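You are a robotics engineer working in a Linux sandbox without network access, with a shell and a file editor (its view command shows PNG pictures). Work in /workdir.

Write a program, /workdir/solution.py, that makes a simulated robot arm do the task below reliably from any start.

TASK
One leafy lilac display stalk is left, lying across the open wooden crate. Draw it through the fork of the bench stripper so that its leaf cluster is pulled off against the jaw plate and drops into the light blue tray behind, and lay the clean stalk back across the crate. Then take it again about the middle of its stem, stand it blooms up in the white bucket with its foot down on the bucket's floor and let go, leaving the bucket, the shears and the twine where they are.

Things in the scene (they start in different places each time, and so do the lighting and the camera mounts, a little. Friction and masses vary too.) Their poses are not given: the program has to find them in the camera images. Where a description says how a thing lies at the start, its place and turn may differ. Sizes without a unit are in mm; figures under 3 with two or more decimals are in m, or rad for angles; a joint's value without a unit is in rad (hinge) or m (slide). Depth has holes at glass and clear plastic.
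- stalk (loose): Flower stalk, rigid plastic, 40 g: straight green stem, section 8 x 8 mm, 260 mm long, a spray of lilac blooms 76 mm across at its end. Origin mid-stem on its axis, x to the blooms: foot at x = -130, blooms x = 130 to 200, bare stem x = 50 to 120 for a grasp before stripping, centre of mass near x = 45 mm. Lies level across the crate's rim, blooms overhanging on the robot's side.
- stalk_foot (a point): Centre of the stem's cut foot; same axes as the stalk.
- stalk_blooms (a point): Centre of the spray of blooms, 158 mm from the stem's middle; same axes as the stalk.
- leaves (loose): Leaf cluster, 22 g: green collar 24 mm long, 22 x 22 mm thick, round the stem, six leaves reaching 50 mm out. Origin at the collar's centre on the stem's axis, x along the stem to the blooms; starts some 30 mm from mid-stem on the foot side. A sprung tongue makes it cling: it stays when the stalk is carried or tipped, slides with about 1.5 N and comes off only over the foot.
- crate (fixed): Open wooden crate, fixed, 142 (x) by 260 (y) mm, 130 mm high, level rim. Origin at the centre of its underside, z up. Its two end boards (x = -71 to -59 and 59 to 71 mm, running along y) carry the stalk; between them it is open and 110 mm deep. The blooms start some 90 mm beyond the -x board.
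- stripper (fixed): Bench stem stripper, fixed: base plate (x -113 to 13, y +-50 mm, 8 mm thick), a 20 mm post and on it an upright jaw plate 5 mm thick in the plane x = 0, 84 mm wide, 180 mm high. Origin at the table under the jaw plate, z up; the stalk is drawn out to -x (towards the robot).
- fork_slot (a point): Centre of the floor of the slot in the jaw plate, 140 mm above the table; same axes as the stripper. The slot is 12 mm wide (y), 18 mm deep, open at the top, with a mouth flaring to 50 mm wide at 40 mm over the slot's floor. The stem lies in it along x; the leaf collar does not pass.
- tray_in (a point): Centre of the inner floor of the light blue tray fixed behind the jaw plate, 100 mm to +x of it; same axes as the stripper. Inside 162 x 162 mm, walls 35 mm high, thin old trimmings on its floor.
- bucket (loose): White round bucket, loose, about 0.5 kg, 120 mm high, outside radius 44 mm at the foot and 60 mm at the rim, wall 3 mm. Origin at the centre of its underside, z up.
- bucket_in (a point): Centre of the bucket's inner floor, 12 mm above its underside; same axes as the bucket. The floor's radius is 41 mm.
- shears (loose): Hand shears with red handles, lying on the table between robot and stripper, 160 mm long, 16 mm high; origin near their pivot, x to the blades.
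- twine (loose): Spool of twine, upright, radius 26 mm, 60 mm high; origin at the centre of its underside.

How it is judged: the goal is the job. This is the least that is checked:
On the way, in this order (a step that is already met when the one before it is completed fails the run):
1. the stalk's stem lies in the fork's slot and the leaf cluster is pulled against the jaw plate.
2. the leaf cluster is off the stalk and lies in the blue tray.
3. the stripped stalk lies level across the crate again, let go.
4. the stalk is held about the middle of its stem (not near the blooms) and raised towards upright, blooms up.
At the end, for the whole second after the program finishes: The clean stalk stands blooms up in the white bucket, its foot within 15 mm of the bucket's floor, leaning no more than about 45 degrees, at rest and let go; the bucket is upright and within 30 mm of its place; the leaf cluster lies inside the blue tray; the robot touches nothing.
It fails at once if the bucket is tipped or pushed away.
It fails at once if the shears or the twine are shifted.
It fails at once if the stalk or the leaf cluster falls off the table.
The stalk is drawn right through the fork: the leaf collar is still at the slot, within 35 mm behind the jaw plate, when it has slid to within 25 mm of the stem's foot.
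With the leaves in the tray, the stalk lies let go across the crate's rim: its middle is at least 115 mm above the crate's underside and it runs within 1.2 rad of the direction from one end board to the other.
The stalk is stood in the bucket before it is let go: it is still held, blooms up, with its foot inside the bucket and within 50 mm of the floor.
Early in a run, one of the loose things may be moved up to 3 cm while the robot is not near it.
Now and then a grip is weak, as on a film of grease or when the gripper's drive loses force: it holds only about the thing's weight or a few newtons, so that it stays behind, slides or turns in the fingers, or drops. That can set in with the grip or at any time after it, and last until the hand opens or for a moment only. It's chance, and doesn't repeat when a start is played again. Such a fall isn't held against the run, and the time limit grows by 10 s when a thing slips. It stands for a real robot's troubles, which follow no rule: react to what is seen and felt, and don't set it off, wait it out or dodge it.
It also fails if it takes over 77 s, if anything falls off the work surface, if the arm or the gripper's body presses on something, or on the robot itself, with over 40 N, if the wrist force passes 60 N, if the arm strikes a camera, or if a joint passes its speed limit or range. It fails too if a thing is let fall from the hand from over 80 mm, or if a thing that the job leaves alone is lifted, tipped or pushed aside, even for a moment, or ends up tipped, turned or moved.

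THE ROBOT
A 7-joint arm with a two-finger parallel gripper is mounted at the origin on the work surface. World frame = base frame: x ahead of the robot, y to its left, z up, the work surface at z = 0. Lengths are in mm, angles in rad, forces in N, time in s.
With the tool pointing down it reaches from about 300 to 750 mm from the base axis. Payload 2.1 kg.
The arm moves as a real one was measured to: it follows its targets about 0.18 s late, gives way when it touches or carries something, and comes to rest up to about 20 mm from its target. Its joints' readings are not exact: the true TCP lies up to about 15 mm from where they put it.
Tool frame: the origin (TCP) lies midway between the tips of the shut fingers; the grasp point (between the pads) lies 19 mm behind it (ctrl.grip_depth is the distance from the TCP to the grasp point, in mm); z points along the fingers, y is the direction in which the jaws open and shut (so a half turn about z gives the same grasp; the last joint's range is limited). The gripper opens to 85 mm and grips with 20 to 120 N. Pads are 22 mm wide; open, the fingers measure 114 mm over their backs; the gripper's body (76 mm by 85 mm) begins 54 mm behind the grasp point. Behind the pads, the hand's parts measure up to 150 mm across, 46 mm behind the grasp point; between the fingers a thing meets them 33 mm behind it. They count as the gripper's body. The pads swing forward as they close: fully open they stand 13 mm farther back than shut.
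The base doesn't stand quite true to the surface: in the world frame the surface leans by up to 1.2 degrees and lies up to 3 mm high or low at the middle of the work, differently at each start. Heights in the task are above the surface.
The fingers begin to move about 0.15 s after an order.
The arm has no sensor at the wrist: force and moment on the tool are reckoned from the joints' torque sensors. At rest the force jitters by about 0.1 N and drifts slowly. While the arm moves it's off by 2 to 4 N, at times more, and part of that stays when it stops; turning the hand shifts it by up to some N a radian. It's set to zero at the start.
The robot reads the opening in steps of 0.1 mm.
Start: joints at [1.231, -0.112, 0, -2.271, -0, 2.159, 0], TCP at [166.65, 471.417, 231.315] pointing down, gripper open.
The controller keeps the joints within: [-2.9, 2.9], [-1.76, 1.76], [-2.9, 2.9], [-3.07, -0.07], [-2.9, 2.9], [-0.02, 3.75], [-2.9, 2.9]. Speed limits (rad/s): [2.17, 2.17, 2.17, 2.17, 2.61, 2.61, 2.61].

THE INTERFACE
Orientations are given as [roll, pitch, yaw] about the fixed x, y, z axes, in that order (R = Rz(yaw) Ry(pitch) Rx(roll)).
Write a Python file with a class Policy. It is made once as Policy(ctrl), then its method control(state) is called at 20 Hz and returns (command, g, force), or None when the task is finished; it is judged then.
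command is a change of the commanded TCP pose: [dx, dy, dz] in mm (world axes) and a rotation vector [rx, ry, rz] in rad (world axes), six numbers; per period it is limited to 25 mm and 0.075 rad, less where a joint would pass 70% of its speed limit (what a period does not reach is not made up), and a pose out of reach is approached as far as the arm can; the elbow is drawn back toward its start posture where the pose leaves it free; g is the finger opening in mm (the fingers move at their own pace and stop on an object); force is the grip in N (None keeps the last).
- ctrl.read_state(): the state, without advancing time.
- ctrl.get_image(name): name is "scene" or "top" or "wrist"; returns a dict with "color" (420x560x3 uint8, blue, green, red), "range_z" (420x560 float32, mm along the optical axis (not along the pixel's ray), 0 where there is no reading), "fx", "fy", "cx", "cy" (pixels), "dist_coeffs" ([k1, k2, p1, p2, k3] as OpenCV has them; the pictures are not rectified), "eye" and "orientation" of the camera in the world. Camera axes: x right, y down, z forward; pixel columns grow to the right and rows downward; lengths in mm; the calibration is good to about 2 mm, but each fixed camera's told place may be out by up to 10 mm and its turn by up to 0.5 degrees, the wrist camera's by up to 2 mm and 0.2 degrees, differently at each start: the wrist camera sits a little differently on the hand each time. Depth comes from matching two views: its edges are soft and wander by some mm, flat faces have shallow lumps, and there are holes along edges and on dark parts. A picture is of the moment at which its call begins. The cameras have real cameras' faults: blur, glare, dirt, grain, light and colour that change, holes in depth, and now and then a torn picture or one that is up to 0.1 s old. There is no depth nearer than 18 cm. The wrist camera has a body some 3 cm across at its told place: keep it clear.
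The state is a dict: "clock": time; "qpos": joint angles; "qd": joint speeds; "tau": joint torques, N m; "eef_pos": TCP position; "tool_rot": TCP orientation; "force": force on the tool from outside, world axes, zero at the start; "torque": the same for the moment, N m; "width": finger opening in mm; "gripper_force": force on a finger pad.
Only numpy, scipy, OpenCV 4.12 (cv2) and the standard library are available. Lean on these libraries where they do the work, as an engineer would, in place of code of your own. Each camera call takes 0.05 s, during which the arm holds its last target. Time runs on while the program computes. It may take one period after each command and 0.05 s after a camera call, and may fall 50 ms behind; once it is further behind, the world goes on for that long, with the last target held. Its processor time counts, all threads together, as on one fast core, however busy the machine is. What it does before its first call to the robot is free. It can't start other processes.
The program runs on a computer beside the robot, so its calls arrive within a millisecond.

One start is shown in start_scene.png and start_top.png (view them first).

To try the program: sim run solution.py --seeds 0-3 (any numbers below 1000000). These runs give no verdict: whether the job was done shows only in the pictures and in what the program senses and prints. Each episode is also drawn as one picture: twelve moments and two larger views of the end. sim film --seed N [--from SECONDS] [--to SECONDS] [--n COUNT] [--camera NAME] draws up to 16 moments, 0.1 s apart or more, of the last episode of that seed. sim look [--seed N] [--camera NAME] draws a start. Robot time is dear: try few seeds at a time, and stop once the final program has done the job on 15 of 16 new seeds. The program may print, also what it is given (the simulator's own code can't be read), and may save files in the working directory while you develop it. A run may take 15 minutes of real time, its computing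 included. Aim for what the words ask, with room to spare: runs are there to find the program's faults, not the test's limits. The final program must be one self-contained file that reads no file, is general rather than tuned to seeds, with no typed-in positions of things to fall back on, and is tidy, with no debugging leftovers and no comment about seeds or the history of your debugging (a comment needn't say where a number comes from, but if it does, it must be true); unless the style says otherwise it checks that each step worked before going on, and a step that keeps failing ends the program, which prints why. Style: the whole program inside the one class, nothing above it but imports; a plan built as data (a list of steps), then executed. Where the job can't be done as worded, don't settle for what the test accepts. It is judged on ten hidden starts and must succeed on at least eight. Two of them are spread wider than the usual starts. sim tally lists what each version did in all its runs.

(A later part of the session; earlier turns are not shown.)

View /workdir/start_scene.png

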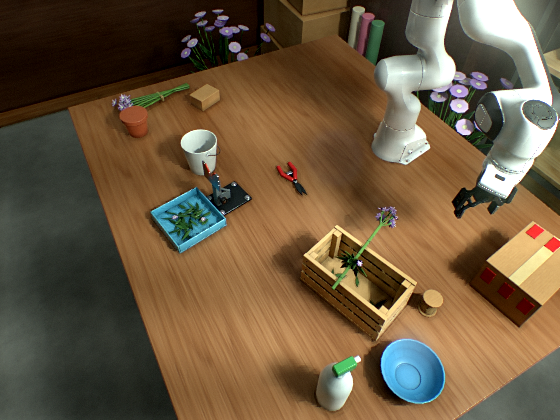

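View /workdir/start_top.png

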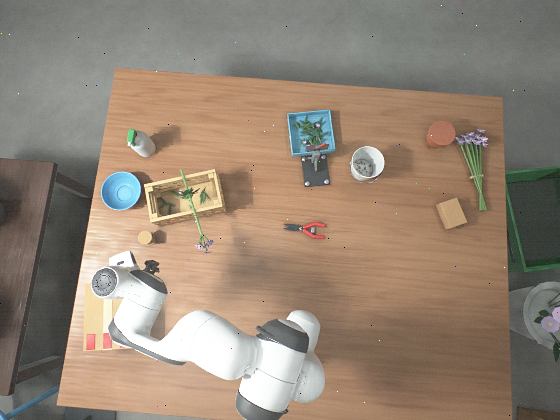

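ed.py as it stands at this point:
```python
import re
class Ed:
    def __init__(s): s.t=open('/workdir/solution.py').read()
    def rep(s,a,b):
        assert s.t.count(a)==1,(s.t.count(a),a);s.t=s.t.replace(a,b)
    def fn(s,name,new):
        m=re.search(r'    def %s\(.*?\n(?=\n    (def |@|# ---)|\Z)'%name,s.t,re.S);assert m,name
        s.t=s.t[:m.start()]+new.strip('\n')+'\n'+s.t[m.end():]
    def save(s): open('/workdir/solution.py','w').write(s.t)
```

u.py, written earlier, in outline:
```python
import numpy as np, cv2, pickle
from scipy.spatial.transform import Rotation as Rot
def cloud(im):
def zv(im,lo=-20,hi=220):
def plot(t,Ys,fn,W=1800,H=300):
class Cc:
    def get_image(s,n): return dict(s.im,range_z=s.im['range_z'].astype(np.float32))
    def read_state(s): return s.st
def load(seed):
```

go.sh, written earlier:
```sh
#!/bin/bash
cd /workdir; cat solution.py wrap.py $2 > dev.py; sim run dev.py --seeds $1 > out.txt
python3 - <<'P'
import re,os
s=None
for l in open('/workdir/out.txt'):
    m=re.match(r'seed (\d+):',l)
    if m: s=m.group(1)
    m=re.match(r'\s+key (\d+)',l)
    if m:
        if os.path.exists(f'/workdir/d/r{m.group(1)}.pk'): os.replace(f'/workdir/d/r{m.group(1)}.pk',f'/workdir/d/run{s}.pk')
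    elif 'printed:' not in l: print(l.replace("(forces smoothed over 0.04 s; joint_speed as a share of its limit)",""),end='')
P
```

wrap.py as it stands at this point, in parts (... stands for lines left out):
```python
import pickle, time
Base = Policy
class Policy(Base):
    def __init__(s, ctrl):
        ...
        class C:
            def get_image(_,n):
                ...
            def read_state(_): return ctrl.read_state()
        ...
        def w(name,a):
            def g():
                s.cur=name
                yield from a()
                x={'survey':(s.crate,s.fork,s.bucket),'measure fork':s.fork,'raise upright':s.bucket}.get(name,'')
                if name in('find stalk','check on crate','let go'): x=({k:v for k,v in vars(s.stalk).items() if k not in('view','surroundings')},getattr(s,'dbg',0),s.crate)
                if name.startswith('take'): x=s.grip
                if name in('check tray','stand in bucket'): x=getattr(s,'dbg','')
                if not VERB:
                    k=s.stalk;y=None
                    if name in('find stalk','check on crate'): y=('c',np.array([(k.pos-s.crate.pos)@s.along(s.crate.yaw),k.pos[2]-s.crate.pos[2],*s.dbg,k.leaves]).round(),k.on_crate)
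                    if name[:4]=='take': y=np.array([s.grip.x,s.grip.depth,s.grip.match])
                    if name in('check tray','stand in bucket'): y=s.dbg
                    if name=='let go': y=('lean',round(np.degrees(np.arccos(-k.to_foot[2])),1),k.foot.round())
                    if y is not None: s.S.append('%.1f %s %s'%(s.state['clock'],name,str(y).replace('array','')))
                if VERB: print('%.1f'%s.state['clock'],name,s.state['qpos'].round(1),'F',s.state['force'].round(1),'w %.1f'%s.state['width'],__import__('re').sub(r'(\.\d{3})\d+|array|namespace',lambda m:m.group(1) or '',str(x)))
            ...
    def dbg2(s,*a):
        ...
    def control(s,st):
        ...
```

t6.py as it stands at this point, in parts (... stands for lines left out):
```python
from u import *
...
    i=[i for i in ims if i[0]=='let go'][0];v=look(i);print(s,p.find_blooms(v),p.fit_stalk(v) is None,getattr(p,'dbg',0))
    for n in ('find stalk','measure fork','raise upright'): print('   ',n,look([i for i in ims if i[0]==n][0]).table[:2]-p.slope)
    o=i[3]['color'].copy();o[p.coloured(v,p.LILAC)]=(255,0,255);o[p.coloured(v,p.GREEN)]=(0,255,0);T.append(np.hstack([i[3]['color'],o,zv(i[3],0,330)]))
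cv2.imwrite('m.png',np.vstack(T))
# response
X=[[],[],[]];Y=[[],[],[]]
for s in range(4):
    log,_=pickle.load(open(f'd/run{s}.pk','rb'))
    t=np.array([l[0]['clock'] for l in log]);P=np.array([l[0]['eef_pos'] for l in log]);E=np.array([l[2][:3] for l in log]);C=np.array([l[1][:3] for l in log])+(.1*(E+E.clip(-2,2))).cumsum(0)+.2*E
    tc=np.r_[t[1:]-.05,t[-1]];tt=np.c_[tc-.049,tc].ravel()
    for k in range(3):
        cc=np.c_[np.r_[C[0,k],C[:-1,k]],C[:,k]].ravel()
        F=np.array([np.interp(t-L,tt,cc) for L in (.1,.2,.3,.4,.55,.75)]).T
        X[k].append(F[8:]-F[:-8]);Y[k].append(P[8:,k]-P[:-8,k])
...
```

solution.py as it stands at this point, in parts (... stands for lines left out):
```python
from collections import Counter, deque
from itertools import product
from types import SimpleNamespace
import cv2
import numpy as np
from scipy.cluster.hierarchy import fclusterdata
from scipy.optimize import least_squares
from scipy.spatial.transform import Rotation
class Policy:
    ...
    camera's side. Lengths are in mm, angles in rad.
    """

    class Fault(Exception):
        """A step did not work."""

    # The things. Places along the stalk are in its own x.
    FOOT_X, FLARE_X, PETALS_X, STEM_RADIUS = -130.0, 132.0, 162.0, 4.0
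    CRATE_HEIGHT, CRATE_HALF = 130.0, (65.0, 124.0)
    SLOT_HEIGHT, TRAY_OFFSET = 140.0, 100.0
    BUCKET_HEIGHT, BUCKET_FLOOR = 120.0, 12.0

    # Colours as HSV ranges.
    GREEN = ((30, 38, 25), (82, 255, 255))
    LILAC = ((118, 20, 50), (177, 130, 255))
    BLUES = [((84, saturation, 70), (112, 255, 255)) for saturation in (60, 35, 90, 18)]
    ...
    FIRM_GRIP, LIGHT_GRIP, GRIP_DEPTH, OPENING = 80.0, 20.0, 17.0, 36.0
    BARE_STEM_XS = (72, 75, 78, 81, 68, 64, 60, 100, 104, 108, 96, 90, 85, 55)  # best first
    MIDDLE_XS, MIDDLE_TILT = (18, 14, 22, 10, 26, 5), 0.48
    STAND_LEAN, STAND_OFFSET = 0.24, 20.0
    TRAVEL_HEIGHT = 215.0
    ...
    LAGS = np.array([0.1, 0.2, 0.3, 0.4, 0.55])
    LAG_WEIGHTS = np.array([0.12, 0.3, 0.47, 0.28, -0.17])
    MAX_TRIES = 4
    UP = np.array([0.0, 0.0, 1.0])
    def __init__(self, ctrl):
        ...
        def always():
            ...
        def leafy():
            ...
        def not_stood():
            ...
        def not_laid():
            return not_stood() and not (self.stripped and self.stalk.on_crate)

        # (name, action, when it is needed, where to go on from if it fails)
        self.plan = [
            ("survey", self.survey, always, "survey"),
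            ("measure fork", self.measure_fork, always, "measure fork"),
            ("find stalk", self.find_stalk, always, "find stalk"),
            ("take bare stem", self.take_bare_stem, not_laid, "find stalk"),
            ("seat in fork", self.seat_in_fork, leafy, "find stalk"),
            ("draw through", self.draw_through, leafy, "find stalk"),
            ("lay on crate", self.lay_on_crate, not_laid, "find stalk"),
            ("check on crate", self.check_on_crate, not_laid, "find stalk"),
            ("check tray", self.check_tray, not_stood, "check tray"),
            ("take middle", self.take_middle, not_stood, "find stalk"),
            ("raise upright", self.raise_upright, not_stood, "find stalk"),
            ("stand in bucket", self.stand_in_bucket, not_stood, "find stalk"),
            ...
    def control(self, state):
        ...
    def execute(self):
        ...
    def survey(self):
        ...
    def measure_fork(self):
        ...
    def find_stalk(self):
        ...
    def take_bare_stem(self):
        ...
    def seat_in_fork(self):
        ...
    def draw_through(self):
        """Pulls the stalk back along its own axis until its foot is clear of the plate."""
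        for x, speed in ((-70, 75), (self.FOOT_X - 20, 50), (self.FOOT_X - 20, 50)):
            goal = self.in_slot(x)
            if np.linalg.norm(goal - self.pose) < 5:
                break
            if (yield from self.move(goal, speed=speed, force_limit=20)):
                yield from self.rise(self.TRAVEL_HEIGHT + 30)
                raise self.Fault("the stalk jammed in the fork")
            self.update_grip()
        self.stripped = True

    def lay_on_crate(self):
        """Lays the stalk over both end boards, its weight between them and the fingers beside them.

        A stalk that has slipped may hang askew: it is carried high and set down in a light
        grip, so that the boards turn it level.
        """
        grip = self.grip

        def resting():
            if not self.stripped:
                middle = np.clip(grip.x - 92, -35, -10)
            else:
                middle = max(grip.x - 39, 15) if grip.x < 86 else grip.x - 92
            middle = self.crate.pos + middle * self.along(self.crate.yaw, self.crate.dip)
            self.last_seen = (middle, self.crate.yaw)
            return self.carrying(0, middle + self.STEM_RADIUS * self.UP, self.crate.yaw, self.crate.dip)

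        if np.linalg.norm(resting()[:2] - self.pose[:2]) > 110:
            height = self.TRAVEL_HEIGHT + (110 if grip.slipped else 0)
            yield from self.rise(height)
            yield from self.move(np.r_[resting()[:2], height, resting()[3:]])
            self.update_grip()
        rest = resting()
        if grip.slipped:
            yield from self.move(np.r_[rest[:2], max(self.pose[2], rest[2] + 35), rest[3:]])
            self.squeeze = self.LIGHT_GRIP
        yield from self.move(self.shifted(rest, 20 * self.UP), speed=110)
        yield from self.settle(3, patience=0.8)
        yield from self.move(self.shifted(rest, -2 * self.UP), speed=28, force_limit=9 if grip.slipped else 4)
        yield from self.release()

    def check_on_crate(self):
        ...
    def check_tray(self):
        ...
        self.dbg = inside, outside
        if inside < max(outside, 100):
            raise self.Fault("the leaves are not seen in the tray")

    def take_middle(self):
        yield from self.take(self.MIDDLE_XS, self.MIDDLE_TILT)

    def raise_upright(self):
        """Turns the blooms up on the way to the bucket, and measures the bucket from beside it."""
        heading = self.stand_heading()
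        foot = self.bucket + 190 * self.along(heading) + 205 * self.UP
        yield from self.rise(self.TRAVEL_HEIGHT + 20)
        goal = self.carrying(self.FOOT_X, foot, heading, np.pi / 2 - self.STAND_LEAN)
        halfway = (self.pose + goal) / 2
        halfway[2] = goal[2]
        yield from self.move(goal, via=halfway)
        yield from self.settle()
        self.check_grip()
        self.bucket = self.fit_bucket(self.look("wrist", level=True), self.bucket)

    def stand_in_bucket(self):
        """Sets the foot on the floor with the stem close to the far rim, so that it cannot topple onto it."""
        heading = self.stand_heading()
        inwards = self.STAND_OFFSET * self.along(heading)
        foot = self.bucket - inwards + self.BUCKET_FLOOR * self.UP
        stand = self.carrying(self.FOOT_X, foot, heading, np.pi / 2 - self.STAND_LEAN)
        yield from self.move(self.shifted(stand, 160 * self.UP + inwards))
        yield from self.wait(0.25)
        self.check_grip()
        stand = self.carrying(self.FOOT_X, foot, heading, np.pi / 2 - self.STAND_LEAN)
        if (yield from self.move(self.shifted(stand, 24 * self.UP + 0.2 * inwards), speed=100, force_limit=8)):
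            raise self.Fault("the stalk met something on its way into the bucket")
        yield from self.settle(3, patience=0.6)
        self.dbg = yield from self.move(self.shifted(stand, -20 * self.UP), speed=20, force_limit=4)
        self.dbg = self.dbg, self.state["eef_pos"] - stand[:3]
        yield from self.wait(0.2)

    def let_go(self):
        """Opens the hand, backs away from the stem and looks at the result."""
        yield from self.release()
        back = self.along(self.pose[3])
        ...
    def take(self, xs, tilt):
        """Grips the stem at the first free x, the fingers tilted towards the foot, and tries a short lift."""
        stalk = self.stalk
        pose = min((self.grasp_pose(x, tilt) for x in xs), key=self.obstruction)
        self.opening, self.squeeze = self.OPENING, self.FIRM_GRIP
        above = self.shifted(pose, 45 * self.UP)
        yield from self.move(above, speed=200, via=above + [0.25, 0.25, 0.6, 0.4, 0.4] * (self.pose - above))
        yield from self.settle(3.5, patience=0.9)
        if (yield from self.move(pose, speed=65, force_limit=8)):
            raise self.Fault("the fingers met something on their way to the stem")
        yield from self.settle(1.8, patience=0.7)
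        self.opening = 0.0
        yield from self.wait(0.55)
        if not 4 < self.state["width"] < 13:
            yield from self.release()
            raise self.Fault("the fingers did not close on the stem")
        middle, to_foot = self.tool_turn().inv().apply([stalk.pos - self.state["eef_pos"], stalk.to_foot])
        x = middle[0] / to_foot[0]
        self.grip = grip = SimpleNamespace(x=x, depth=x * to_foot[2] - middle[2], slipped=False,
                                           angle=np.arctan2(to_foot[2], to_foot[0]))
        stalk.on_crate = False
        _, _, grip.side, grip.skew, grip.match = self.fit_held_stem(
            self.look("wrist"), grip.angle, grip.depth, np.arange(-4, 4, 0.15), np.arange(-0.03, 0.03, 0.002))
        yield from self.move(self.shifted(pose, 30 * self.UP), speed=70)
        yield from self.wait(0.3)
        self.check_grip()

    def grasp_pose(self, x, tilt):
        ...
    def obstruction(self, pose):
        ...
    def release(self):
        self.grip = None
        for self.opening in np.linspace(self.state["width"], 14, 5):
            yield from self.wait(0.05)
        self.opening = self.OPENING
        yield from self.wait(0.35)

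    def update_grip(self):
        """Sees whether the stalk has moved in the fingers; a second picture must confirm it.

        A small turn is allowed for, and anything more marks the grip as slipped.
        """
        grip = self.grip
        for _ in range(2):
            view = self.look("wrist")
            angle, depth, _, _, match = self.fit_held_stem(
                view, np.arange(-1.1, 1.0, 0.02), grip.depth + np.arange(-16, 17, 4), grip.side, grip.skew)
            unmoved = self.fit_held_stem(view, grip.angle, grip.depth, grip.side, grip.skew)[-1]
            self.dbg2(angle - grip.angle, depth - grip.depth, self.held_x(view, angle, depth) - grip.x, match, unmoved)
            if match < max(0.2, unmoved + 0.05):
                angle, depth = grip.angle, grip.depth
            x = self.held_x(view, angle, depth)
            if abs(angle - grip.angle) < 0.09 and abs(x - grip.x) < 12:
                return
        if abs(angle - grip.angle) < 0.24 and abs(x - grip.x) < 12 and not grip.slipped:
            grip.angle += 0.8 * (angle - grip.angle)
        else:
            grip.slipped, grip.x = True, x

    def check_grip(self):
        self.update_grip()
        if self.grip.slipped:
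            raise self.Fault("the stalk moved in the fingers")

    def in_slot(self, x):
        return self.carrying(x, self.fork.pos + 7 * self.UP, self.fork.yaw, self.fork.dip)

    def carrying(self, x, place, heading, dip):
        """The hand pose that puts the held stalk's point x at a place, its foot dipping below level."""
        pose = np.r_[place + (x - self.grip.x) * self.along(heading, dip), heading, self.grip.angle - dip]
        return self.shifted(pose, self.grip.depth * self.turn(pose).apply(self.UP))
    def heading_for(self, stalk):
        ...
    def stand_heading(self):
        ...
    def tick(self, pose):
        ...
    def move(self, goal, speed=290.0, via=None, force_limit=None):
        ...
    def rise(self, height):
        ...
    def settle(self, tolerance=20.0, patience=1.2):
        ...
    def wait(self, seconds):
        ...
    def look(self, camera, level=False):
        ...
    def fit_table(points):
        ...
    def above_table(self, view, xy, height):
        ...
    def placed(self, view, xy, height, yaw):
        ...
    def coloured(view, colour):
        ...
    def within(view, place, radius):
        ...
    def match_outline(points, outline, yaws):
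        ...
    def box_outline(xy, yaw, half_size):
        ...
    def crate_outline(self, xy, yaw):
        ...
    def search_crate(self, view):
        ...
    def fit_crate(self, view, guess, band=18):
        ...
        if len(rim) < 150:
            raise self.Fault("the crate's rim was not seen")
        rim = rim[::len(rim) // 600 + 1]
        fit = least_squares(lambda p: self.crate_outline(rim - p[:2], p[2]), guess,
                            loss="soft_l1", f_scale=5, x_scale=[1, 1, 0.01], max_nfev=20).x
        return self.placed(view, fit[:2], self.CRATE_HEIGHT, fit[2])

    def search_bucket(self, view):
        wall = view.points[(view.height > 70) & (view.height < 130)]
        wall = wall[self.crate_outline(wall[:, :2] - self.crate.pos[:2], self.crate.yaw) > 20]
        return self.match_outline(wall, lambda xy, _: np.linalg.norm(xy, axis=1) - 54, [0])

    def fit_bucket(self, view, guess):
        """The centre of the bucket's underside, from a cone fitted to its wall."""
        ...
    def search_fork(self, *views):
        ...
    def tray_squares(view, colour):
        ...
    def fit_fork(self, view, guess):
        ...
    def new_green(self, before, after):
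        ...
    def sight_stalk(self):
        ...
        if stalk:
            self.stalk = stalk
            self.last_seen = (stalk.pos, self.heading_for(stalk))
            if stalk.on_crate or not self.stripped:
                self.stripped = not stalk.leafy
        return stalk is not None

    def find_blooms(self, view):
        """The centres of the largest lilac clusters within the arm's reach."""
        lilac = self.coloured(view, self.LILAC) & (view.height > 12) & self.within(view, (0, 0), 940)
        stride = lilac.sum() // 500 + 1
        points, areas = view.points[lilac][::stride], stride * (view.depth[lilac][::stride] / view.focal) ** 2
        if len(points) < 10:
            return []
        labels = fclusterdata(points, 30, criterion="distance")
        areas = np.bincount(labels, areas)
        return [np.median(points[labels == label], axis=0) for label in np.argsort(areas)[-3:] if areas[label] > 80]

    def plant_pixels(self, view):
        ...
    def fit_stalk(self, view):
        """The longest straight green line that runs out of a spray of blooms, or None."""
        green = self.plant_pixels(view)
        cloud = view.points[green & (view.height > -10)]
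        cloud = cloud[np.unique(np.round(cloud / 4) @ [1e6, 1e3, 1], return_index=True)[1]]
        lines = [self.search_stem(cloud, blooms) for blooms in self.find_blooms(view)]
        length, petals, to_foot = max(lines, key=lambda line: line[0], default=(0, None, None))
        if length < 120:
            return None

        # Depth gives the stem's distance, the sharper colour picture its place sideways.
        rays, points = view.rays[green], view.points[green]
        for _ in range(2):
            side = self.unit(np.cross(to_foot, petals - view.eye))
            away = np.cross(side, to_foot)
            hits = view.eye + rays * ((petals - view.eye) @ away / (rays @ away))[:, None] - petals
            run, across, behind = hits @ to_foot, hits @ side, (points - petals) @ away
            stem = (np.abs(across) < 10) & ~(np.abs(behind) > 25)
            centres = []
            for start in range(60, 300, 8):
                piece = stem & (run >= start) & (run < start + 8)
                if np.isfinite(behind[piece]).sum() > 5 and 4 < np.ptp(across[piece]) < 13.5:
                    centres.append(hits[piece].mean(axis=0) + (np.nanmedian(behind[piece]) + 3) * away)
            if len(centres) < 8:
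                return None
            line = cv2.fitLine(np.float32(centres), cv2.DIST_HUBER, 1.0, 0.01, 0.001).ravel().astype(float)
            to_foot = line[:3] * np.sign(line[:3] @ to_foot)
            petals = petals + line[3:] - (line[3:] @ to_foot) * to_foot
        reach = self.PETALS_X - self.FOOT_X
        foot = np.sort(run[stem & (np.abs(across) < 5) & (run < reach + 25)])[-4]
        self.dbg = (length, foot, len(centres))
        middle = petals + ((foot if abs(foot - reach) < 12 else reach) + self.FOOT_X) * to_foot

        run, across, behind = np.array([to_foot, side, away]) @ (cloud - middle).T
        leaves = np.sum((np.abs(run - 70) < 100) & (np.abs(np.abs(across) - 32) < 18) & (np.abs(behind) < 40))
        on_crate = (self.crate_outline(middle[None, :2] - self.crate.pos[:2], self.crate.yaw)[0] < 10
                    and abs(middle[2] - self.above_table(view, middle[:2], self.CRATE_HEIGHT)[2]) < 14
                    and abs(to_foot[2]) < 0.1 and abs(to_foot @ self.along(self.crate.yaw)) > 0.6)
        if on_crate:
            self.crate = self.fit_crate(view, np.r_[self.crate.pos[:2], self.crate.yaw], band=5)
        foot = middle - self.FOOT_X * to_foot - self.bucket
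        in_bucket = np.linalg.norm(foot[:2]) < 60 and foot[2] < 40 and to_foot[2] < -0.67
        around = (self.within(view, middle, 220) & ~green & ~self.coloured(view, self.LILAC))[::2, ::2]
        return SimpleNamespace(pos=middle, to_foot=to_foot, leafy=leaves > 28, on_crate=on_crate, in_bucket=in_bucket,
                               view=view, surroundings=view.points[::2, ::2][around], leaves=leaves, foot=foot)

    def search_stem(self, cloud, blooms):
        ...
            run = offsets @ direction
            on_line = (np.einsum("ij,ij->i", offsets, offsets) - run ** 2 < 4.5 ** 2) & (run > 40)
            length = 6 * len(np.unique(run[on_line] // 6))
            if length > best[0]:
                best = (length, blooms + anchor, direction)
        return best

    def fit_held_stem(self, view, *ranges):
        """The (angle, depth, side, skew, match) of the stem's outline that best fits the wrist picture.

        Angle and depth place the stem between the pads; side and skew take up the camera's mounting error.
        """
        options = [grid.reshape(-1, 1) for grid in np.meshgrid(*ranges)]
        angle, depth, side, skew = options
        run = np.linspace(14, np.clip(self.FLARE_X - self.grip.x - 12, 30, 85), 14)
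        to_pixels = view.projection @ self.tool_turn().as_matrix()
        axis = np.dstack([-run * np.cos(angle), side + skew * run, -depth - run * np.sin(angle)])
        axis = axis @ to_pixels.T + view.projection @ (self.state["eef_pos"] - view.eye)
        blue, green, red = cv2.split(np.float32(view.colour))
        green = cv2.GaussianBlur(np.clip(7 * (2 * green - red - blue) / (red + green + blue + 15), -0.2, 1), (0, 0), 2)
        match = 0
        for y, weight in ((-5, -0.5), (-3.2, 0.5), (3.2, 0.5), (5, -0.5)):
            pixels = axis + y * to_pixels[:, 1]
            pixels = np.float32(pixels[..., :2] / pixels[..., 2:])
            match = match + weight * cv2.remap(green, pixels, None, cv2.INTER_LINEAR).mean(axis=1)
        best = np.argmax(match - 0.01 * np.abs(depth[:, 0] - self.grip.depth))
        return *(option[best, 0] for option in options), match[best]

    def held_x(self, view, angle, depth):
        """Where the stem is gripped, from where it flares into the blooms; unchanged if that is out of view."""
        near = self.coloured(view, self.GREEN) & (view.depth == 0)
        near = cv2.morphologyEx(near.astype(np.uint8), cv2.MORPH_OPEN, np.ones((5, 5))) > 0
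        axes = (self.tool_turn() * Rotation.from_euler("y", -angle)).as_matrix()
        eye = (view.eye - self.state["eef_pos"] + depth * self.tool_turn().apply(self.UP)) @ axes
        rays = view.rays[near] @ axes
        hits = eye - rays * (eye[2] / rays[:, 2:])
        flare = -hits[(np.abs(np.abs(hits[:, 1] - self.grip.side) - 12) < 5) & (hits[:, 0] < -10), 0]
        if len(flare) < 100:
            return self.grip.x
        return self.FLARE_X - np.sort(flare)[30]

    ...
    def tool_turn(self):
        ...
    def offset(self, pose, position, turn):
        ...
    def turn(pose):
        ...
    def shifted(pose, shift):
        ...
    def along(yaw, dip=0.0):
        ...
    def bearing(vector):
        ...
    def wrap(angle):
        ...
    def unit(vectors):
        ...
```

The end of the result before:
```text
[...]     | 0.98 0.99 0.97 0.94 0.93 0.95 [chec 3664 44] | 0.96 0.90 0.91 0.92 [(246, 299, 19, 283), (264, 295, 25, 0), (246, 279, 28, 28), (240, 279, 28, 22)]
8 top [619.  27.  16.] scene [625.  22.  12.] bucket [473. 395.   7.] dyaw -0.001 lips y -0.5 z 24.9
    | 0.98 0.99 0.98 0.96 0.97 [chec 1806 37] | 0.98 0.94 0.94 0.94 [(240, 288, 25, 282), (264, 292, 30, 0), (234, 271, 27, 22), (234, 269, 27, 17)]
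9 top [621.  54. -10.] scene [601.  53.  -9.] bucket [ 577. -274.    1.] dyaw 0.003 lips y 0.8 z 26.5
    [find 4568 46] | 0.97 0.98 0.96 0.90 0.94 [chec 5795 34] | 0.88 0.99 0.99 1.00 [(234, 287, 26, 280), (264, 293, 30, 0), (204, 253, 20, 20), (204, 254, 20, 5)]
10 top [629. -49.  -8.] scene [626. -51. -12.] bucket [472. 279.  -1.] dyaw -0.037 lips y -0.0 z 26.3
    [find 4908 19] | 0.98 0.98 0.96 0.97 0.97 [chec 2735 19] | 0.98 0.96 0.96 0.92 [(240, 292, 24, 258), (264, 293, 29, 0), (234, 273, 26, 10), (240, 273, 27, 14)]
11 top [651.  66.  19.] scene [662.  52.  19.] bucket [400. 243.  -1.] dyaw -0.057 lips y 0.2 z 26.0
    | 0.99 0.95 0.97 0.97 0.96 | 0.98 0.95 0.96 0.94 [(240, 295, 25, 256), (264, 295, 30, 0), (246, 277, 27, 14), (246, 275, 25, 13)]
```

```bash
cd /workdir; cat > e5.py <<'E'
from ed import *
e=Ed()
e.rep("-130.0, 132.0, 162.0","-130.0, 128.0, 162.0")
e.rep("leaves > 28","leaves > 75")
e.fn('update_grip','''
    def update_grip(self):
        """Sees whether the stalk has moved in the fingers; a second picture must confirm it.

        A small turn is allowed for, and anything more marks the grip as slipped.
        """
        grip = self.grip
        for _ in range(2):
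            view = self.look("wrist")
            outline = self.held_outline(view)
            angle, depth = grip.angle, grip.depth
            if np.sum(outline & grip.outline) < 0.82 * min(outline.sum(), grip.outline.sum()):
                angle, depth, _, _ = self.fit_held_stem(
                    view, np.arange(-1.1, 1.0, 0.02), depth + np.arange(-16, 17, 4), grip.side, grip.skew)
            x = self.held_x(view, angle, depth)
            in_place = abs(x - grip.x) < 14 and outline.sum() > 0.15 * grip.outline.sum()
            self.dbg2(angle - grip.angle, depth - grip.depth, x - grip.x, np.sum(outline & grip.outline) / max(1, min(outline.sum(), grip.outline.sum())), outline.sum() / grip.outline.sum())
            if in_place and abs(angle - grip.angle) < 0.05:
                return
        if in_place and abs(angle - grip.angle) < 0.22 and not grip.slipped:
            grip.angle, grip.outline = angle, outline
        else:
            grip.slipped, grip.x = True, x
''')
e.rep('''        _, _, grip.side, grip.skew, grip.match = self.fit_held_stem(
            self.look("wrist"), grip''','''        view = self.look("wrist")
        grip.outline = self.held_outline(view)
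        _, _, grip.side, grip.skew = self.fit_held_stem(
            view, grip''')
e.rep("return *(option[best, 0] for option in options), match[best]","return [option[best, 0] for option in options]")
e.rep("The (angle, depth, side, skew, match) of the stem's outline that best fits the wrist picture.","The (angle, depth, side, skew) in the given ranges at which the stem's edges fit the picture best.")
e.rep('''    def fit_held_stem(self''','''    def held_outline(self, view):
        """The held stalk's pixels: green, and too near the wrist camera to have depth."""
        near = self.coloured(view, self.GREEN) & (view.depth == 0)
        return cv2.morphologyEx(near.astype(np.uint8), cv2.MORPH_OPEN, np.ones((5, 5))) > 0

    def fit_held_stem(self''')
e.rep('''        near = self.coloured(view, self.GREEN) & (view.depth == 0)
        near = cv2.morphologyEx(near.astype(np.uint8), cv2.MORPH_OPEN, np.ones((5, 5))) > 0
''','')
e.rep("view.rays[near] @ axes","view.rays[self.held_outline(view)] @ axes")
e.save()
E
python3 e5.py; sed -i 's/,s.grip.match//' wrap.py
cat > inj.py <<'E'

Base2=Policy
class Policy(Base2):
    t0=None;done=False
    def control(s,st):
        r=super().control(st)
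        if r is None: return r
        if not hasattr(s,'case'):
            n=int(open('/workdir/n.txt').read());s.case=CASES[n];print(s.case)
        name,delay,dur,w=s.case
        if s.t0 is None and s.cur==name and s.grip: s.t0=st['clock']+delay
        if s.t0 and s.t0<=st['clock']<s.t0+dur and not s.done:
            if r[1]>0: s.done=True
            else: return r[0],w,r[2]
        return r
CASES=[('take bare stem',0,99,7.9),('seat in fork',1.0,.6,11),('draw through',.7,99,7.9),('lay on crate',0.2,.6,11),('raise upright',1.0,99,7.9),('raise upright',2.8,.8,11),('seat in fork',.8,.15,8.2),('raise upright',.8,.2,8.1)]
E
cat > inj.sh <<'E'
cd /workdir; for a in "$@"; do echo ${a%:*} > n.txt; ./go.sh ${a#*:} inj.py | grep -v '^1 run'; done
E
bash inj.sh 0:20 1:21 2:22 3:23 4:24 5:25
```

```text
seed 20: ran (44.65 s)
  peaks : {'wrist_N': 4.64, 'joint_speed': 0.65}
    ('take bare stem', 0, 99, 7.9)
          grip raise upright 34.7 [ 0.     0.    13.22   0.946  1.041]
    Done: the clean stalk stands in the bucket.
    5.5 find stalk ('c', ([-29., 3., 240., 291.,24., 282.]), True) | 10.2 take bare stem [71.514 16.284] | 25.9 check on crate ('c', ([ 28., 3., 258., 289.,29., 0.]), True) | 26.0 check tray (1785.4954, 0.0) | 31.0 take middle [15.196 17.241] | 39.9 stand in bucket (True, ([ 1.049, -0.122, -2.345])) | 43.3 let go ('lean', 39.2, ([-1., 39., 13.]))
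    G [0.    0.    0.    0.829 0.995] [ 0.     0.    13.22   0.973  1.153]
seed 20 drawn, picture: /workdir/pics/film_23_20.png
seed 21: ran (51.15 s)
  peaks : {'wrist_N': 5.18, 'joint_speed': 0.64}
    ('seat in fork', 1.0, 0.6, 11)
    11.3 s: 'seat in fork' failed: the stalk slipped out of the fingers
    Done: the clean stalk stands in the bucket.
    4.8 find stalk ('c', ([-29., 4., 240., 290.,24., 310.]), True) | 9.4 take bare stem [72.412 15.975] | 12.8 find stalk ('c', ([-11., 3., 240., 296.,24., 283.]), True) | 17.8 take bare stem [98.9 16.115] | 32.9 check on crate ('c', ([1., 3., 258., 292.,28., 0.]), True) | 33.0 check tray (3105.7344, 119.68567) | 38.0 take middle [13.9816.136] | 46.4 stand in bucket (True, ([ 1.664,0.316, -0.269])) | 49.8 let go ('lean', 40.9, ([ -4., -37.,14.]))
    G [0.    0.    0.    0.873 0.831] [0.    0.    4.128 0.985 1.801]
seed 21 drawn, picture: /workdir/pics/film_24_21.png
seed 22: ran (44.5 s)
  peaks : {'wrist_N': 6.55, 'joint_speed': 0.58}
    ('draw through', 0.7, 99, 7.9)
          grip raise upright 34.6 [-0.204  0.     0.     0.624  0.804]
          grip raise upright 34.6 [-0.204  0.     0.     0.631  0.797]
    Done: the clean stalk stands in the bucket.
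    5.2 find stalk ('c', ([-27., 3., 246., 293.,23., 272.]), True) | 10.2 take bare stem [72.443 16.11 ] | 25.4 check on crate ('c', ([ 28., 3., 258., 289.,29., 0.]), True) | 25.6 check tray (1945.3273, 0.0) | 30.6 take middle [15.198 17.116] | 39.8 stand in bucket (True, ([ 1.513, -0.243,0.413])) | 43.1 let go ('lean', 41.4, ([-9., 37., 15.]))
    G [-0.204  0.    -1.253  0.624  0.797] [0.    0.    0.41  0.99  1.147]
seed 22 drawn, picture: /workdir/pics/film_25_22.png
seed 23: ran (57.25 s)
  peaks : {'wrist_N': 6.52, 'joint_speed': 0.69}
    ('lay on crate', 0.2, 0.6, 11)
    9.2 s: 'take bare stem' failed: the stalk slipped out of the fingers
    24.5 s: 'lay on crate' failed: the stalk slipped out of the fingers
    Done: the clean stalk stands in the bucket.
    4.8 find stalk ('c', ([-30., 3., 246., 296.,25., 320.]), True) | 10.8 find stalk ('c', ([-28., 3., 240., 295.,23., 348.]), True) | 15.2 take bare stem [70.8616.437] | 26.2 find stalk ('c', ([-197., -115.,264.,295., 17., 53.]), False) | 31.4 take bare stem [71.205 17.388] | 38.8 check on crate ('c', ([ 25., 3., 258., 291.,29., 0.]), True) | 38.9 check tray (2206.2646, 0.0) | 43.8 take middle [13.697 14.959] | 52.5 stand in bucket (True, ([-0.186, -1.294,1.831])) | 55.9 let go ('lean', 40.7, ([-16., -32.,14.]))
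    G [ 0.     0.    -0.777  0.917  0.924] [0.    0.    3.933 0.987 1.094]
seed 23 drawn, picture: /workdir/pics/film_26_23.png
seed 24: ran (43.0 s)
  peaks : {'wrist_N': 6.29, 'joint_speed': 0.67}
    ('raise upright', 1.0, 99, 7.9)
    Done: the clean stalk stands in the bucket.
    4.8 find stalk ('c', ([-25., 4., 240., 291.,25., 243.]), True) | 9.8 take bare stem [72.373 16.063] | 25.0 check on crate ('c', ([ 31., 4., 258., 291.,29., 0.]), True) | 25.1 check tray (2738.9092, 38.67579) | 29.4 take middle [15.802 17.133] | 38.2 stand in bucket (True, ([ 0.732, -2.909, -1.977])) | 41.6 let go ('lean', 41.9, ([-0., 39., 14.]))
    G [0.    0.    0.    0.895 0.938] [0.    0.    1.996 0.993 1.133]
seed 24 drawn, picture: /workdir/pics/film_27_24.png
seed 25: ran (67.94 s, 0.14 s of it while the program computed)
  peaks : {'wrist_N': 6.27, 'joint_speed': 0.61}
    ('raise upright', 2.8, 0.8, 11)
    34.5 s: 'raise upright' failed: the stalk moved in the fingers
    35.0 s: 'find stalk' failed: the stalk slipped out of the fingers
    47.0 s: 'find stalk' failed: the stalk is nowhere to be seen
    56.8 s: 'find stalk' failed: the stalk is nowhere to be seen
    66.5 s: 'find stalk' failed: the stalk is nowhere to be seen
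    Stopping: 'find stalk' keeps failing.
    5.8 find stalk ('c', ([-33., 4., 240., 288.,25., 286.]), True) | 10.3 take bare stem [72.217 16.037] | 26.7 check on crate ('c', ([ 32., 3., 258., 288.,29., 0.]), True) | 26.9 check tray (1879.9554, 0.0) | 31.1 take middle [16.095 17.741]
    G [0. 0. 0. 0. 0.] [0.    0.    6.029 0.978 1.148]
seed 25 drawn, picture: /workdir/pics/film_28_25.png
```

View /workdir/pics/film_28_25.png

```bash
cd /workdir; python3 - <<'E'
from u import *
T=[]
def add(s,f,n=9):
    log,ims=pickle.load(open(f'd/run{s}.pk','rb'));last=-9
    for i in ims:
        t=i[2]['clock']
        if f(t) and i[1]=='wrist' and t-last>.3:
            last=t;o=cv2.resize(i[3]['color'],(420,315));cv2.putText(o,'%d %s %.1f'%(s,i[0],t),(3,15),0,.5,(0,255,255));T.append(o)
    return log
add(25,lambda t:34<t<47.1);add(20,lambda t:34<t<35);log=add(22,lambda t:30<t<35);add(23,lambda t:26<t<31);add(21,lambda t:17.5<t<22)
print([(round(l[0]['clock'],1),round(l[0]['width'],1),round(l[0]['gripper_force'],1)) for l in log if 15<l[0]['clock']<35][::14])
while len(T)%4: T.append(T[0]*0)
cv2.imwrite('m.png',np.vstack([np.hstack(T[k:k+4]) for k in range(0,len(T),4)]))
E
```

View /workdir/m.png

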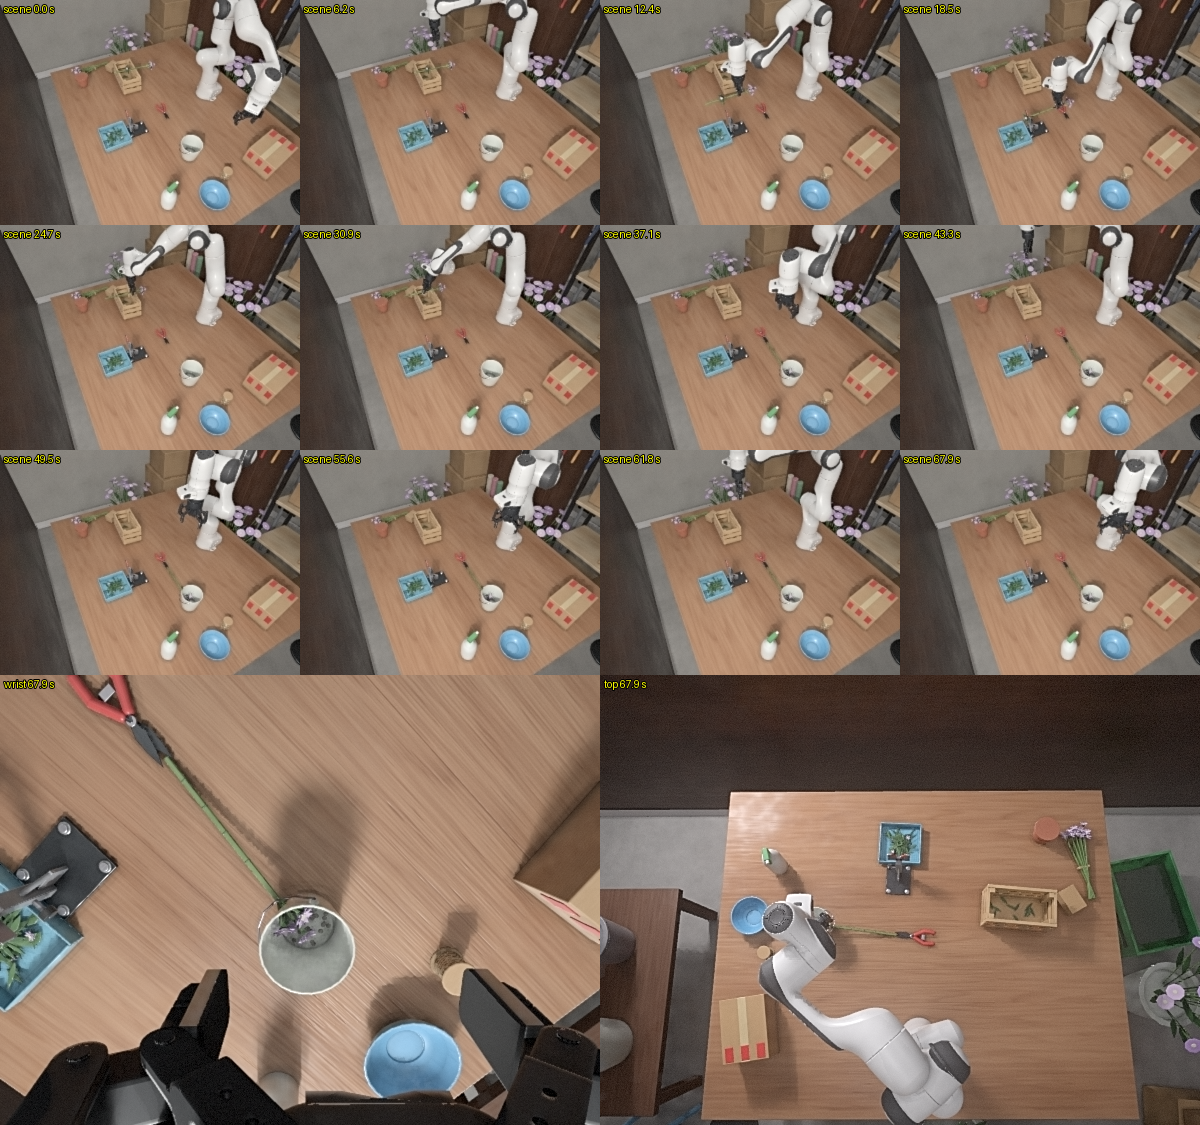

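```text
[(15.1, 5.9, 78.2), (15.8, 5.9, 78.2), (16.4, 7.9, 3.3), (17.2, 7.9, 3.3), (17.9, 7.9, 3.3), (18.6, 7.9, 3.3), (19.4, 7.9, 3.3), (20.1, 7.9, 3.3), (20.8, 7.9, 3.3), (21.5, 7.9, 3.3), (22.2, 7.9, 3.3), (22.9, 9.3, 0.0), (23.6, 36.0, 0.0), (24.3, 71.0, 0.0), (25.0, 85.0, 0.0), (25.9, 72.8, 0.0), (26.6, 36.0, 0.0), (27.2, 36.0, 0.0), (27.9, 36.0, 0.0), (28.6, 36.0, 0.0), (29.4, 36.0, 0.0), (30.1, 6.3, 78.0), (30.9, 6.3, 78.0), (31.6, 6.1, 78.1), (32.2, 6.1, 78.1), (33.0, 6.1, 78.1), (33.6, 6.1, 78.1), (34.4, 6.1, 78.1)]
```

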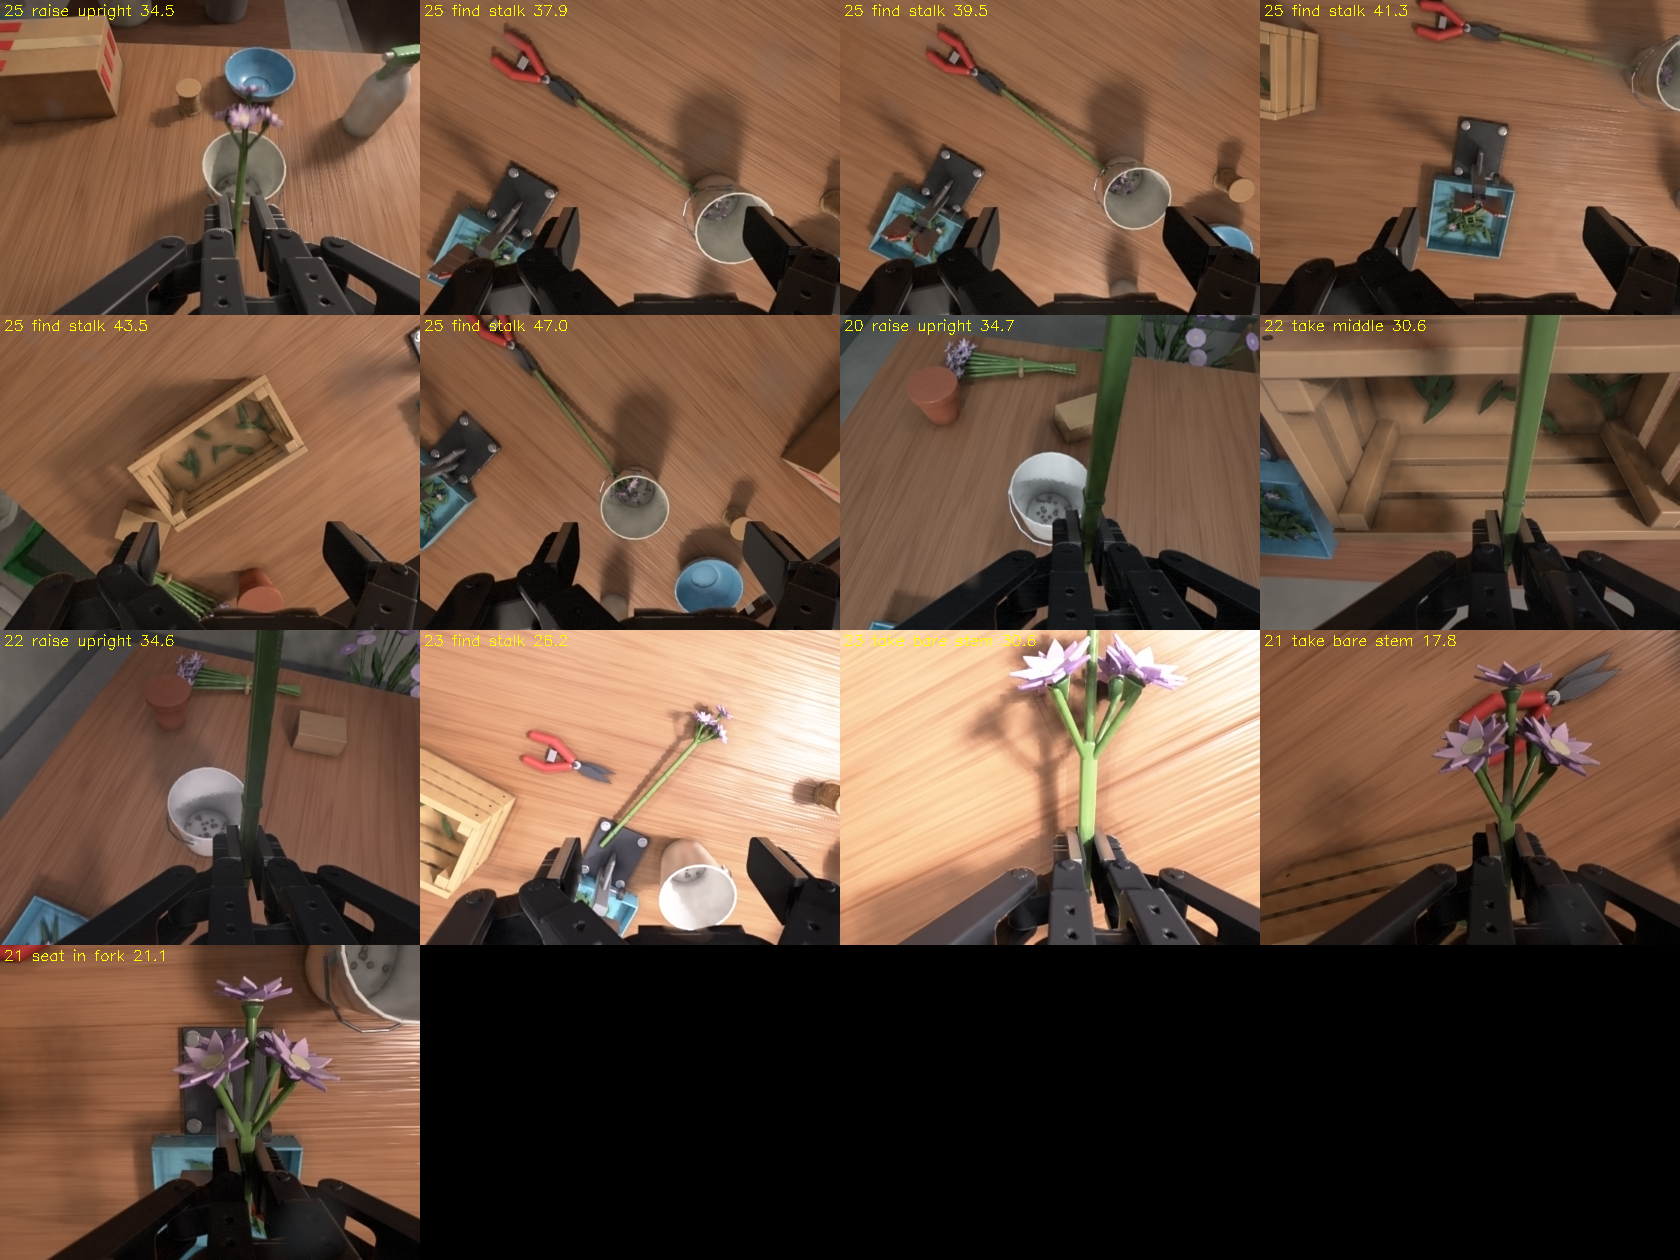

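```bash
cd /workdir; cat > e6.py <<'E'
from ed import *
import re
e=Ed()
e.rep("self.dbg = yield from","yield from")
e.t=re.sub(r' +self\.dbg.*\n','',e.t)
e.rep(", leaves=leaves, foot=foot)",")")
e.rep('''    def held_outline(self, view):
        """The held stalk's pixels: green, and too near the wrist camera to have depth."""
        near = self.coloured(view, self.GREEN)''','''    def held_pixels(self, view, colour):
        """The held stalk's pixels of a colour: they are too near the wrist camera to have depth."""
        near = self.coloured(view, colour)''')
e.t=e.t.replace("self.held_outline(view)","self.held_pixels(view, self.GREEN)")
e.rep("if len(flare) < 100:","if len(flare) < 100 or self.held_pixels(view, self.LILAC)[:, 200:480].sum() < 1000:")
e.rep("unchanged if that is out of view","unchanged if they are out of view")
e.fn('stand_in_bucket','''
    def stand_in_bucket(self):
        """Sets the foot on the floor with the stem close to the far rim, so that it cannot topple onto it."""
        inwards = self.STAND_OFFSET * self.along(self.stand_heading())
        floor = self.bucket - inwards + self.BUCKET_FLOOR * self.UP
        yield from self.move(self.upright(floor + inwards + 170 * self.UP))
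        yield from self.wait(0.25)
        self.check_grip()
        touched = yield from self.move(self.upright(floor + 0.2 * inwards + 24 * self.UP), speed=100, force_limit=8)
        if not touched:
            yield from self.settle(3, patience=0.6)
            yield from self.move(self.upright(floor - 14 * self.UP), speed=20, force_limit=4)
        if self.pose[2] > self.upright(floor)[2] + 60:
            raise self.Fault("the stalk met something on its way into the bucket")
        yield from self.wait(0.2)
''')
e.fn('raise_upright','''
    def raise_upright(self):
        """Turns the blooms up on the way to the bucket, and measures the bucket from beside it."""
        yield from self.rise(self.TRAVEL_HEIGHT + 20)
        goal = self.upright(self.bucket + 190 * self.along(self.stand_heading()) + 205 * self.UP)
        halfway = (self.pose + goal) / 2
        halfway[2] = goal[2]
        yield from self.move(goal, via=halfway)
        yield from self.settle()
        self.check_grip()
        view = self.look("wrist", level=True)
        self.bucket = self.fit_bucket(view, self.search_bucket(view, self.within(view, self.bucket, 140)))
''')
e.rep('''    def search_bucket(self, view):
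        wall = view.points[(view.height''','''    def search_bucket(self, view, region=True):
        wall = view.points[region & (view.height''')
e.rep('''    def in_slot(self, x):
''','''    def upright(self, foot):
        return self.carrying(self.FOOT_X, foot, self.stand_heading(), np.pi / 2 - self.STAND_LEAN)

    def in_slot(self, x):
''')
e.rep('''            height = self.TRAVEL_HEIGHT + (110 if grip.slipped else 0)
''','''            hanging = grip.slipped or abs(grip.angle - self.pose[4]) > 0.3
            height = self.TRAVEL_HEIGHT + (0.7 * (grip.x - self.FOOT_X) if hanging else 0)
''')
e.rep("if np.linalg.norm(resting()[:2] - self.pose[:2]) > 110:","if np.any(np.abs(self.pose - self.shifted(resting(), 30 * self.UP)) > [80, 80, 20, 0.4, 0.3]):")
e.rep('''        yield from self.settle(3.5, patience=0.9)
''','''        yield from self.settle(3.5, patience=0.9)
        if not self.stalk_in_place(self.look("wrist")):
            raise self.Fault("the stalk has been moved")
''')
e.rep('''    def find_blooms(self''','''    def stalk_in_place(self, view):
        """False if the camera sees past most of the places where the stem should be."""
        stem = self.stalk.pos - np.outer(np.arange(0, 120, 4), self.stalk.to_foot)
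        pixels = (stem - view.eye) @ view.projection.T
        seen = cv2.remap(view.depth, np.float32([pixels[:, :2] / pixels[:, 2:]]), None, cv2.INTER_NEAREST)
        return np.mean(seen > pixels[:, 2] + 40) < 0.55

    def find_blooms(self''')
e.save()
t=open('wrap.py').read()
t=t.replace(",*s.dbg,k.leaves","").replace("if name in('check tray','stand in bucket'): y=s.dbg","if name=='check tray': y=np.array(s.ng).round().ravel()\n                    if name=='stand in bucket': y=round(s.state['eef_pos'][2]-s.upright(s.bucket+12*s.UP)[2],1)").replace("k.foot.round()","(k.pos+130*k.to_foot-s.bucket).round()")
t=t.replace("    def control(s,st):","""    ng=[]
    def new_green(s,*a): r=super().new_green(*a);s.ng=s.ng[-1:]+[r];return r
    def update_grip(s):
        g=s.grip;b=(g.angle,g.x,g.slipped);super().update_grip()
        if b!=(g.angle,g.x,g.slipped): print('   grip',s.cur,round(s.state['clock'],1),np.array(b),np.array((g.angle,g.x,g.slipped)))
    def control(s,st):""")
open('wrap.py','w').write(t)
E
python3 e6.py; python3 - <<'E'
from u import *
for s in [*range(12),*range(20,25)]:
    p,log,ims,look=load(s);o=[];b0=p.bucket
    for i in ims:
        if i[1]=='wrist' and i[2]['width']<10: o.append(int(p.held_pixels(look(i),p.LILAC)[:,200:480].sum()))
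    i=[i for i in ims if i[0]=='raise upright'][-1];look(i);v=p.look('wrist',True)
    B=np.array([p.fit_bucket(v,p.search_bucket(v,p.within(v,b0[:2]+d,140))) for d in ([0,0],[30,0],[-30,0],[0,30],[0,-30])])
    print(s,o,(B[0]-b0).round(),np.ptp(B,axis=0).max().round(1))
E
sed -i "s/^CASES=.*/CASES=[('seat in fork',.9,99,8.1),('raise upright',.6,.3,8.2),('draw through',.5,99,8.1),('raise upright',2.2,99,8.1)]/" inj.py; bash inj.sh 0:30 1:31 2:32 3:33
```

```text
0 [4800, 5347, 3507, 3952, 4269, 4435, 0, 0, 0, 0, 0] [-1. -7. -6.] 0.0
1 [7529, 7550, 7617, 7288, 7085, 7836, 0, 0, 0, 0, 15] [ 21. -12.  10.] 0.0
2 [3719, 6176, 4779, 4795, 5277, 6433, 6385, 6542, 6997, 6619, 6520, 0, 0, 0, 0, 0] [-1. -9. -4.] 0.0
3 [7550, 7640, 8165, 7633, 7296, 7814, 0, 0, 33, 0, 80] [10. 14. -1.] 0.0
4 [5180, 5341, 5239, 5447, 5711, 5336, 0, 0, 0, 0, 0] [11. -8. 16.] 0.0
5 [7024, 7186, 7710, 7487, 7435, 7468, 211, 203, 0, 25, 0] [15.  0. 10.] 0.0
6 [5685, 5792, 4366, 5300, 5478, 5575, 0, 0, 0, 0, 0, 0] [10. -8.  6.] 0.0
7 [7045, 7191, 7243, 7446, 7357, 7399, 7447, 0, 0, 0, 0, 0] [6. 2. 7.] 0.0
8 [6655, 6722, 6974, 7152, 7190, 7282, 0, 0, 0, 0, 0] [10.  4. -1.] 0.0
9 [6498, 6550, 7596, 7149, 7020, 7157, 0, 0, 0, 0, 52] [-1.  0.  9.] 0.0
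10 [5770, 5911, 5810, 5927, 5833, 6067, 0, 0, 0, 0, 0] [  6. -12.   9.] 0.0
11 [5545, 5723, 5864, 6381, 6533, 5830, 0, 0, 0, 0, 0] [22. -7. -1.] 0.0
20 [7362, 7448, 8106, 8115, 8184, 7938, 0, 0, 0, 35, 25] [ 9. 10.  1.] 0.0
21 [5597, 5611, 7543, 7614, 8727, 7959, 7353, 7458, 0, 0, 0, 0, 0] [ -1. -17.  -5.] 0.0
22 [6976, 7156, 7767, 7927, 8005, 7829, 0, 0, 0, 0, 0, 0] [15.  9.  3.] 0.0
23 [4278, 4389, 4904, 4167, 5082, 4038, 4284, 4556, 5047, 0, 0, 250, 231, 0] [ 7. -4.  8.] 0.0
24 [4285, 4695, 8818, 4339, 4922, 4856, 0, 0, 6915, 6255, 8329] [ 19. -13.   9.] 0.0
seed 30: ran (61.2 s)
  peaks : {'wrist_N': 6.57, 'joint_speed': 0.66}
    ('seat in fork', 0.9, 99, 8.1)
       grip seat in fork 13.9 [ 0.003 71.192  0.   ] [ 0.003 71.192  1.   ]
    13.9 s: 'seat in fork' failed: the stalk moved in the fingers
    Done: the clean stalk stands in the bucket.
    5.3 find stalk ('c', ([-29., 3.]), True) | 10.4 take bare stem [71.192 16.476] | 22.2 find stalk ('c', ([17.,2.]), True) | 27.3 take bare stem [108.10916.096] | 42.8 check on crate ('c', ([15.,3.]), True) | 43.0 check tray [1148.0.801.0.] | 48.0 take middle [15.129 16.786] | 56.5 stand in bucket 5.2 | 59.9 let go ('lean', 41.4, ([ -7., -36.,15.]))
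seed 30 drawn, picture: /workdir/pics/film_29_30.png
seed 31: ran (70.25 s)
  peaks : {'wrist_N': 20.13, 'joint_speed': 0.71}
    ('raise upright', 0.6, 0.3, 8.2)
    31.8 s: 'raise upright' failed: the stalk slipped out of the fingers
    36.0 s: 'take bare stem' failed: the fingers met something on their way to the stem
    Done: the clean stalk stands in the bucket.
    5.2 find stalk ('c', ([-32., 3.]), True) | 10.2 take bare stem [72.482 16.076] | 25.4 check on crate ('c', ([34.,4.]), True) | 25.6 check tray [1116.0.817. 51.] | 30.6 take middle [15.2 17.396] | 33.1 find stalk ('c', ([184., -63.]), False) | 38.7 find stalk ('c', ([198., -40.]), False) | 43.9 take bare stem [73.616 15.942] | 50.7 check on crate ('c', ([30.,4.]), True) | 50.9 check tray [1175.0.826. 25.] | 55.9 take middle [14.902 17.333] | 65.5 stand in bucket -3.4 | 68.9 let go ('lean', 40.3, ([-17.,32.,13.]))
seed 31 drawn, picture: /workdir/pics/film_30_31.png
seed 32: ran (65.05 s)
  peaks : {'wrist_N': 15.4, 'joint_speed': 0.7}
    ('draw through', 0.5, 99, 8.1)
       grip draw through 16.8 [ 0.003 72.393  0.   ] [ 0.003 72.393  1.   ]
    27.1 s: 'check on crate' failed: the stalk does not lie across the crate
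    43.1 s: 'check on crate' failed: the stalk does not lie across the crate
    53.5 s: 'check on crate' failed: the stalk does not lie across the crate
    63.7 s: 'check on crate' failed: the stalk does not lie across the crate
    Stopping: 'check on crate' keeps failing.
    5.3 find stalk ('c', ([-30., 3.]), True) | 10.4 take bare stem [72.393 16.133] | 29.2 find stalk ('c', ([95., 11.]), False) | 34.5 take bare stem [72.4118.066] | 43.5 find stalk ('c', ([23., 26.]), False) | 48.4 take bare stem [64.205 15.912] | 53.7 find stalk ('c', ([21., 26.]), False) | 58.6 take bare stem [64.307 15.877]
seed 32 drawn, picture: /workdir/pics/film_31_32.png
seed 33: ran (41.8 s)
  peaks : {'wrist_N': 3.13, 'joint_speed': 0.56}
    ('raise upright', 2.2, 99, 8.1)
    27.1 s: 'take middle' failed: the stalk has been moved
    31.6 s: 'take middle' failed: the stalk has been moved
    36.0 s: 'take middle' failed: the stalk has been moved
    40.5 s: 'take middle' failed: the stalk has been moved
    Stopping: 'take middle' keeps failing.
    5.2 find stalk ('c', ([-28., 5.]), True) | 10.2 take bare stem [72.511 15.924] | 24.9 check on crate ('c', ([31.,4.]), True) | 25.1 check tray [1609.0. 1357. 84.] | 29.4 find stalk ('c', ([30.,4.]), True) | 29.5 check tray [1690.0. 1315. 38.] | 33.8 find stalk ('c', ([30.,3.]), True) | 34.0 check tray [1677.0. 1339. 76.] | 38.2 find stalk ('c', ([30.,4.]), True) | 38.4 check tray [1656.0. 1365. 19.]
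seed 33 drawn, picture: /workdir/pics/film_32_33.png
```

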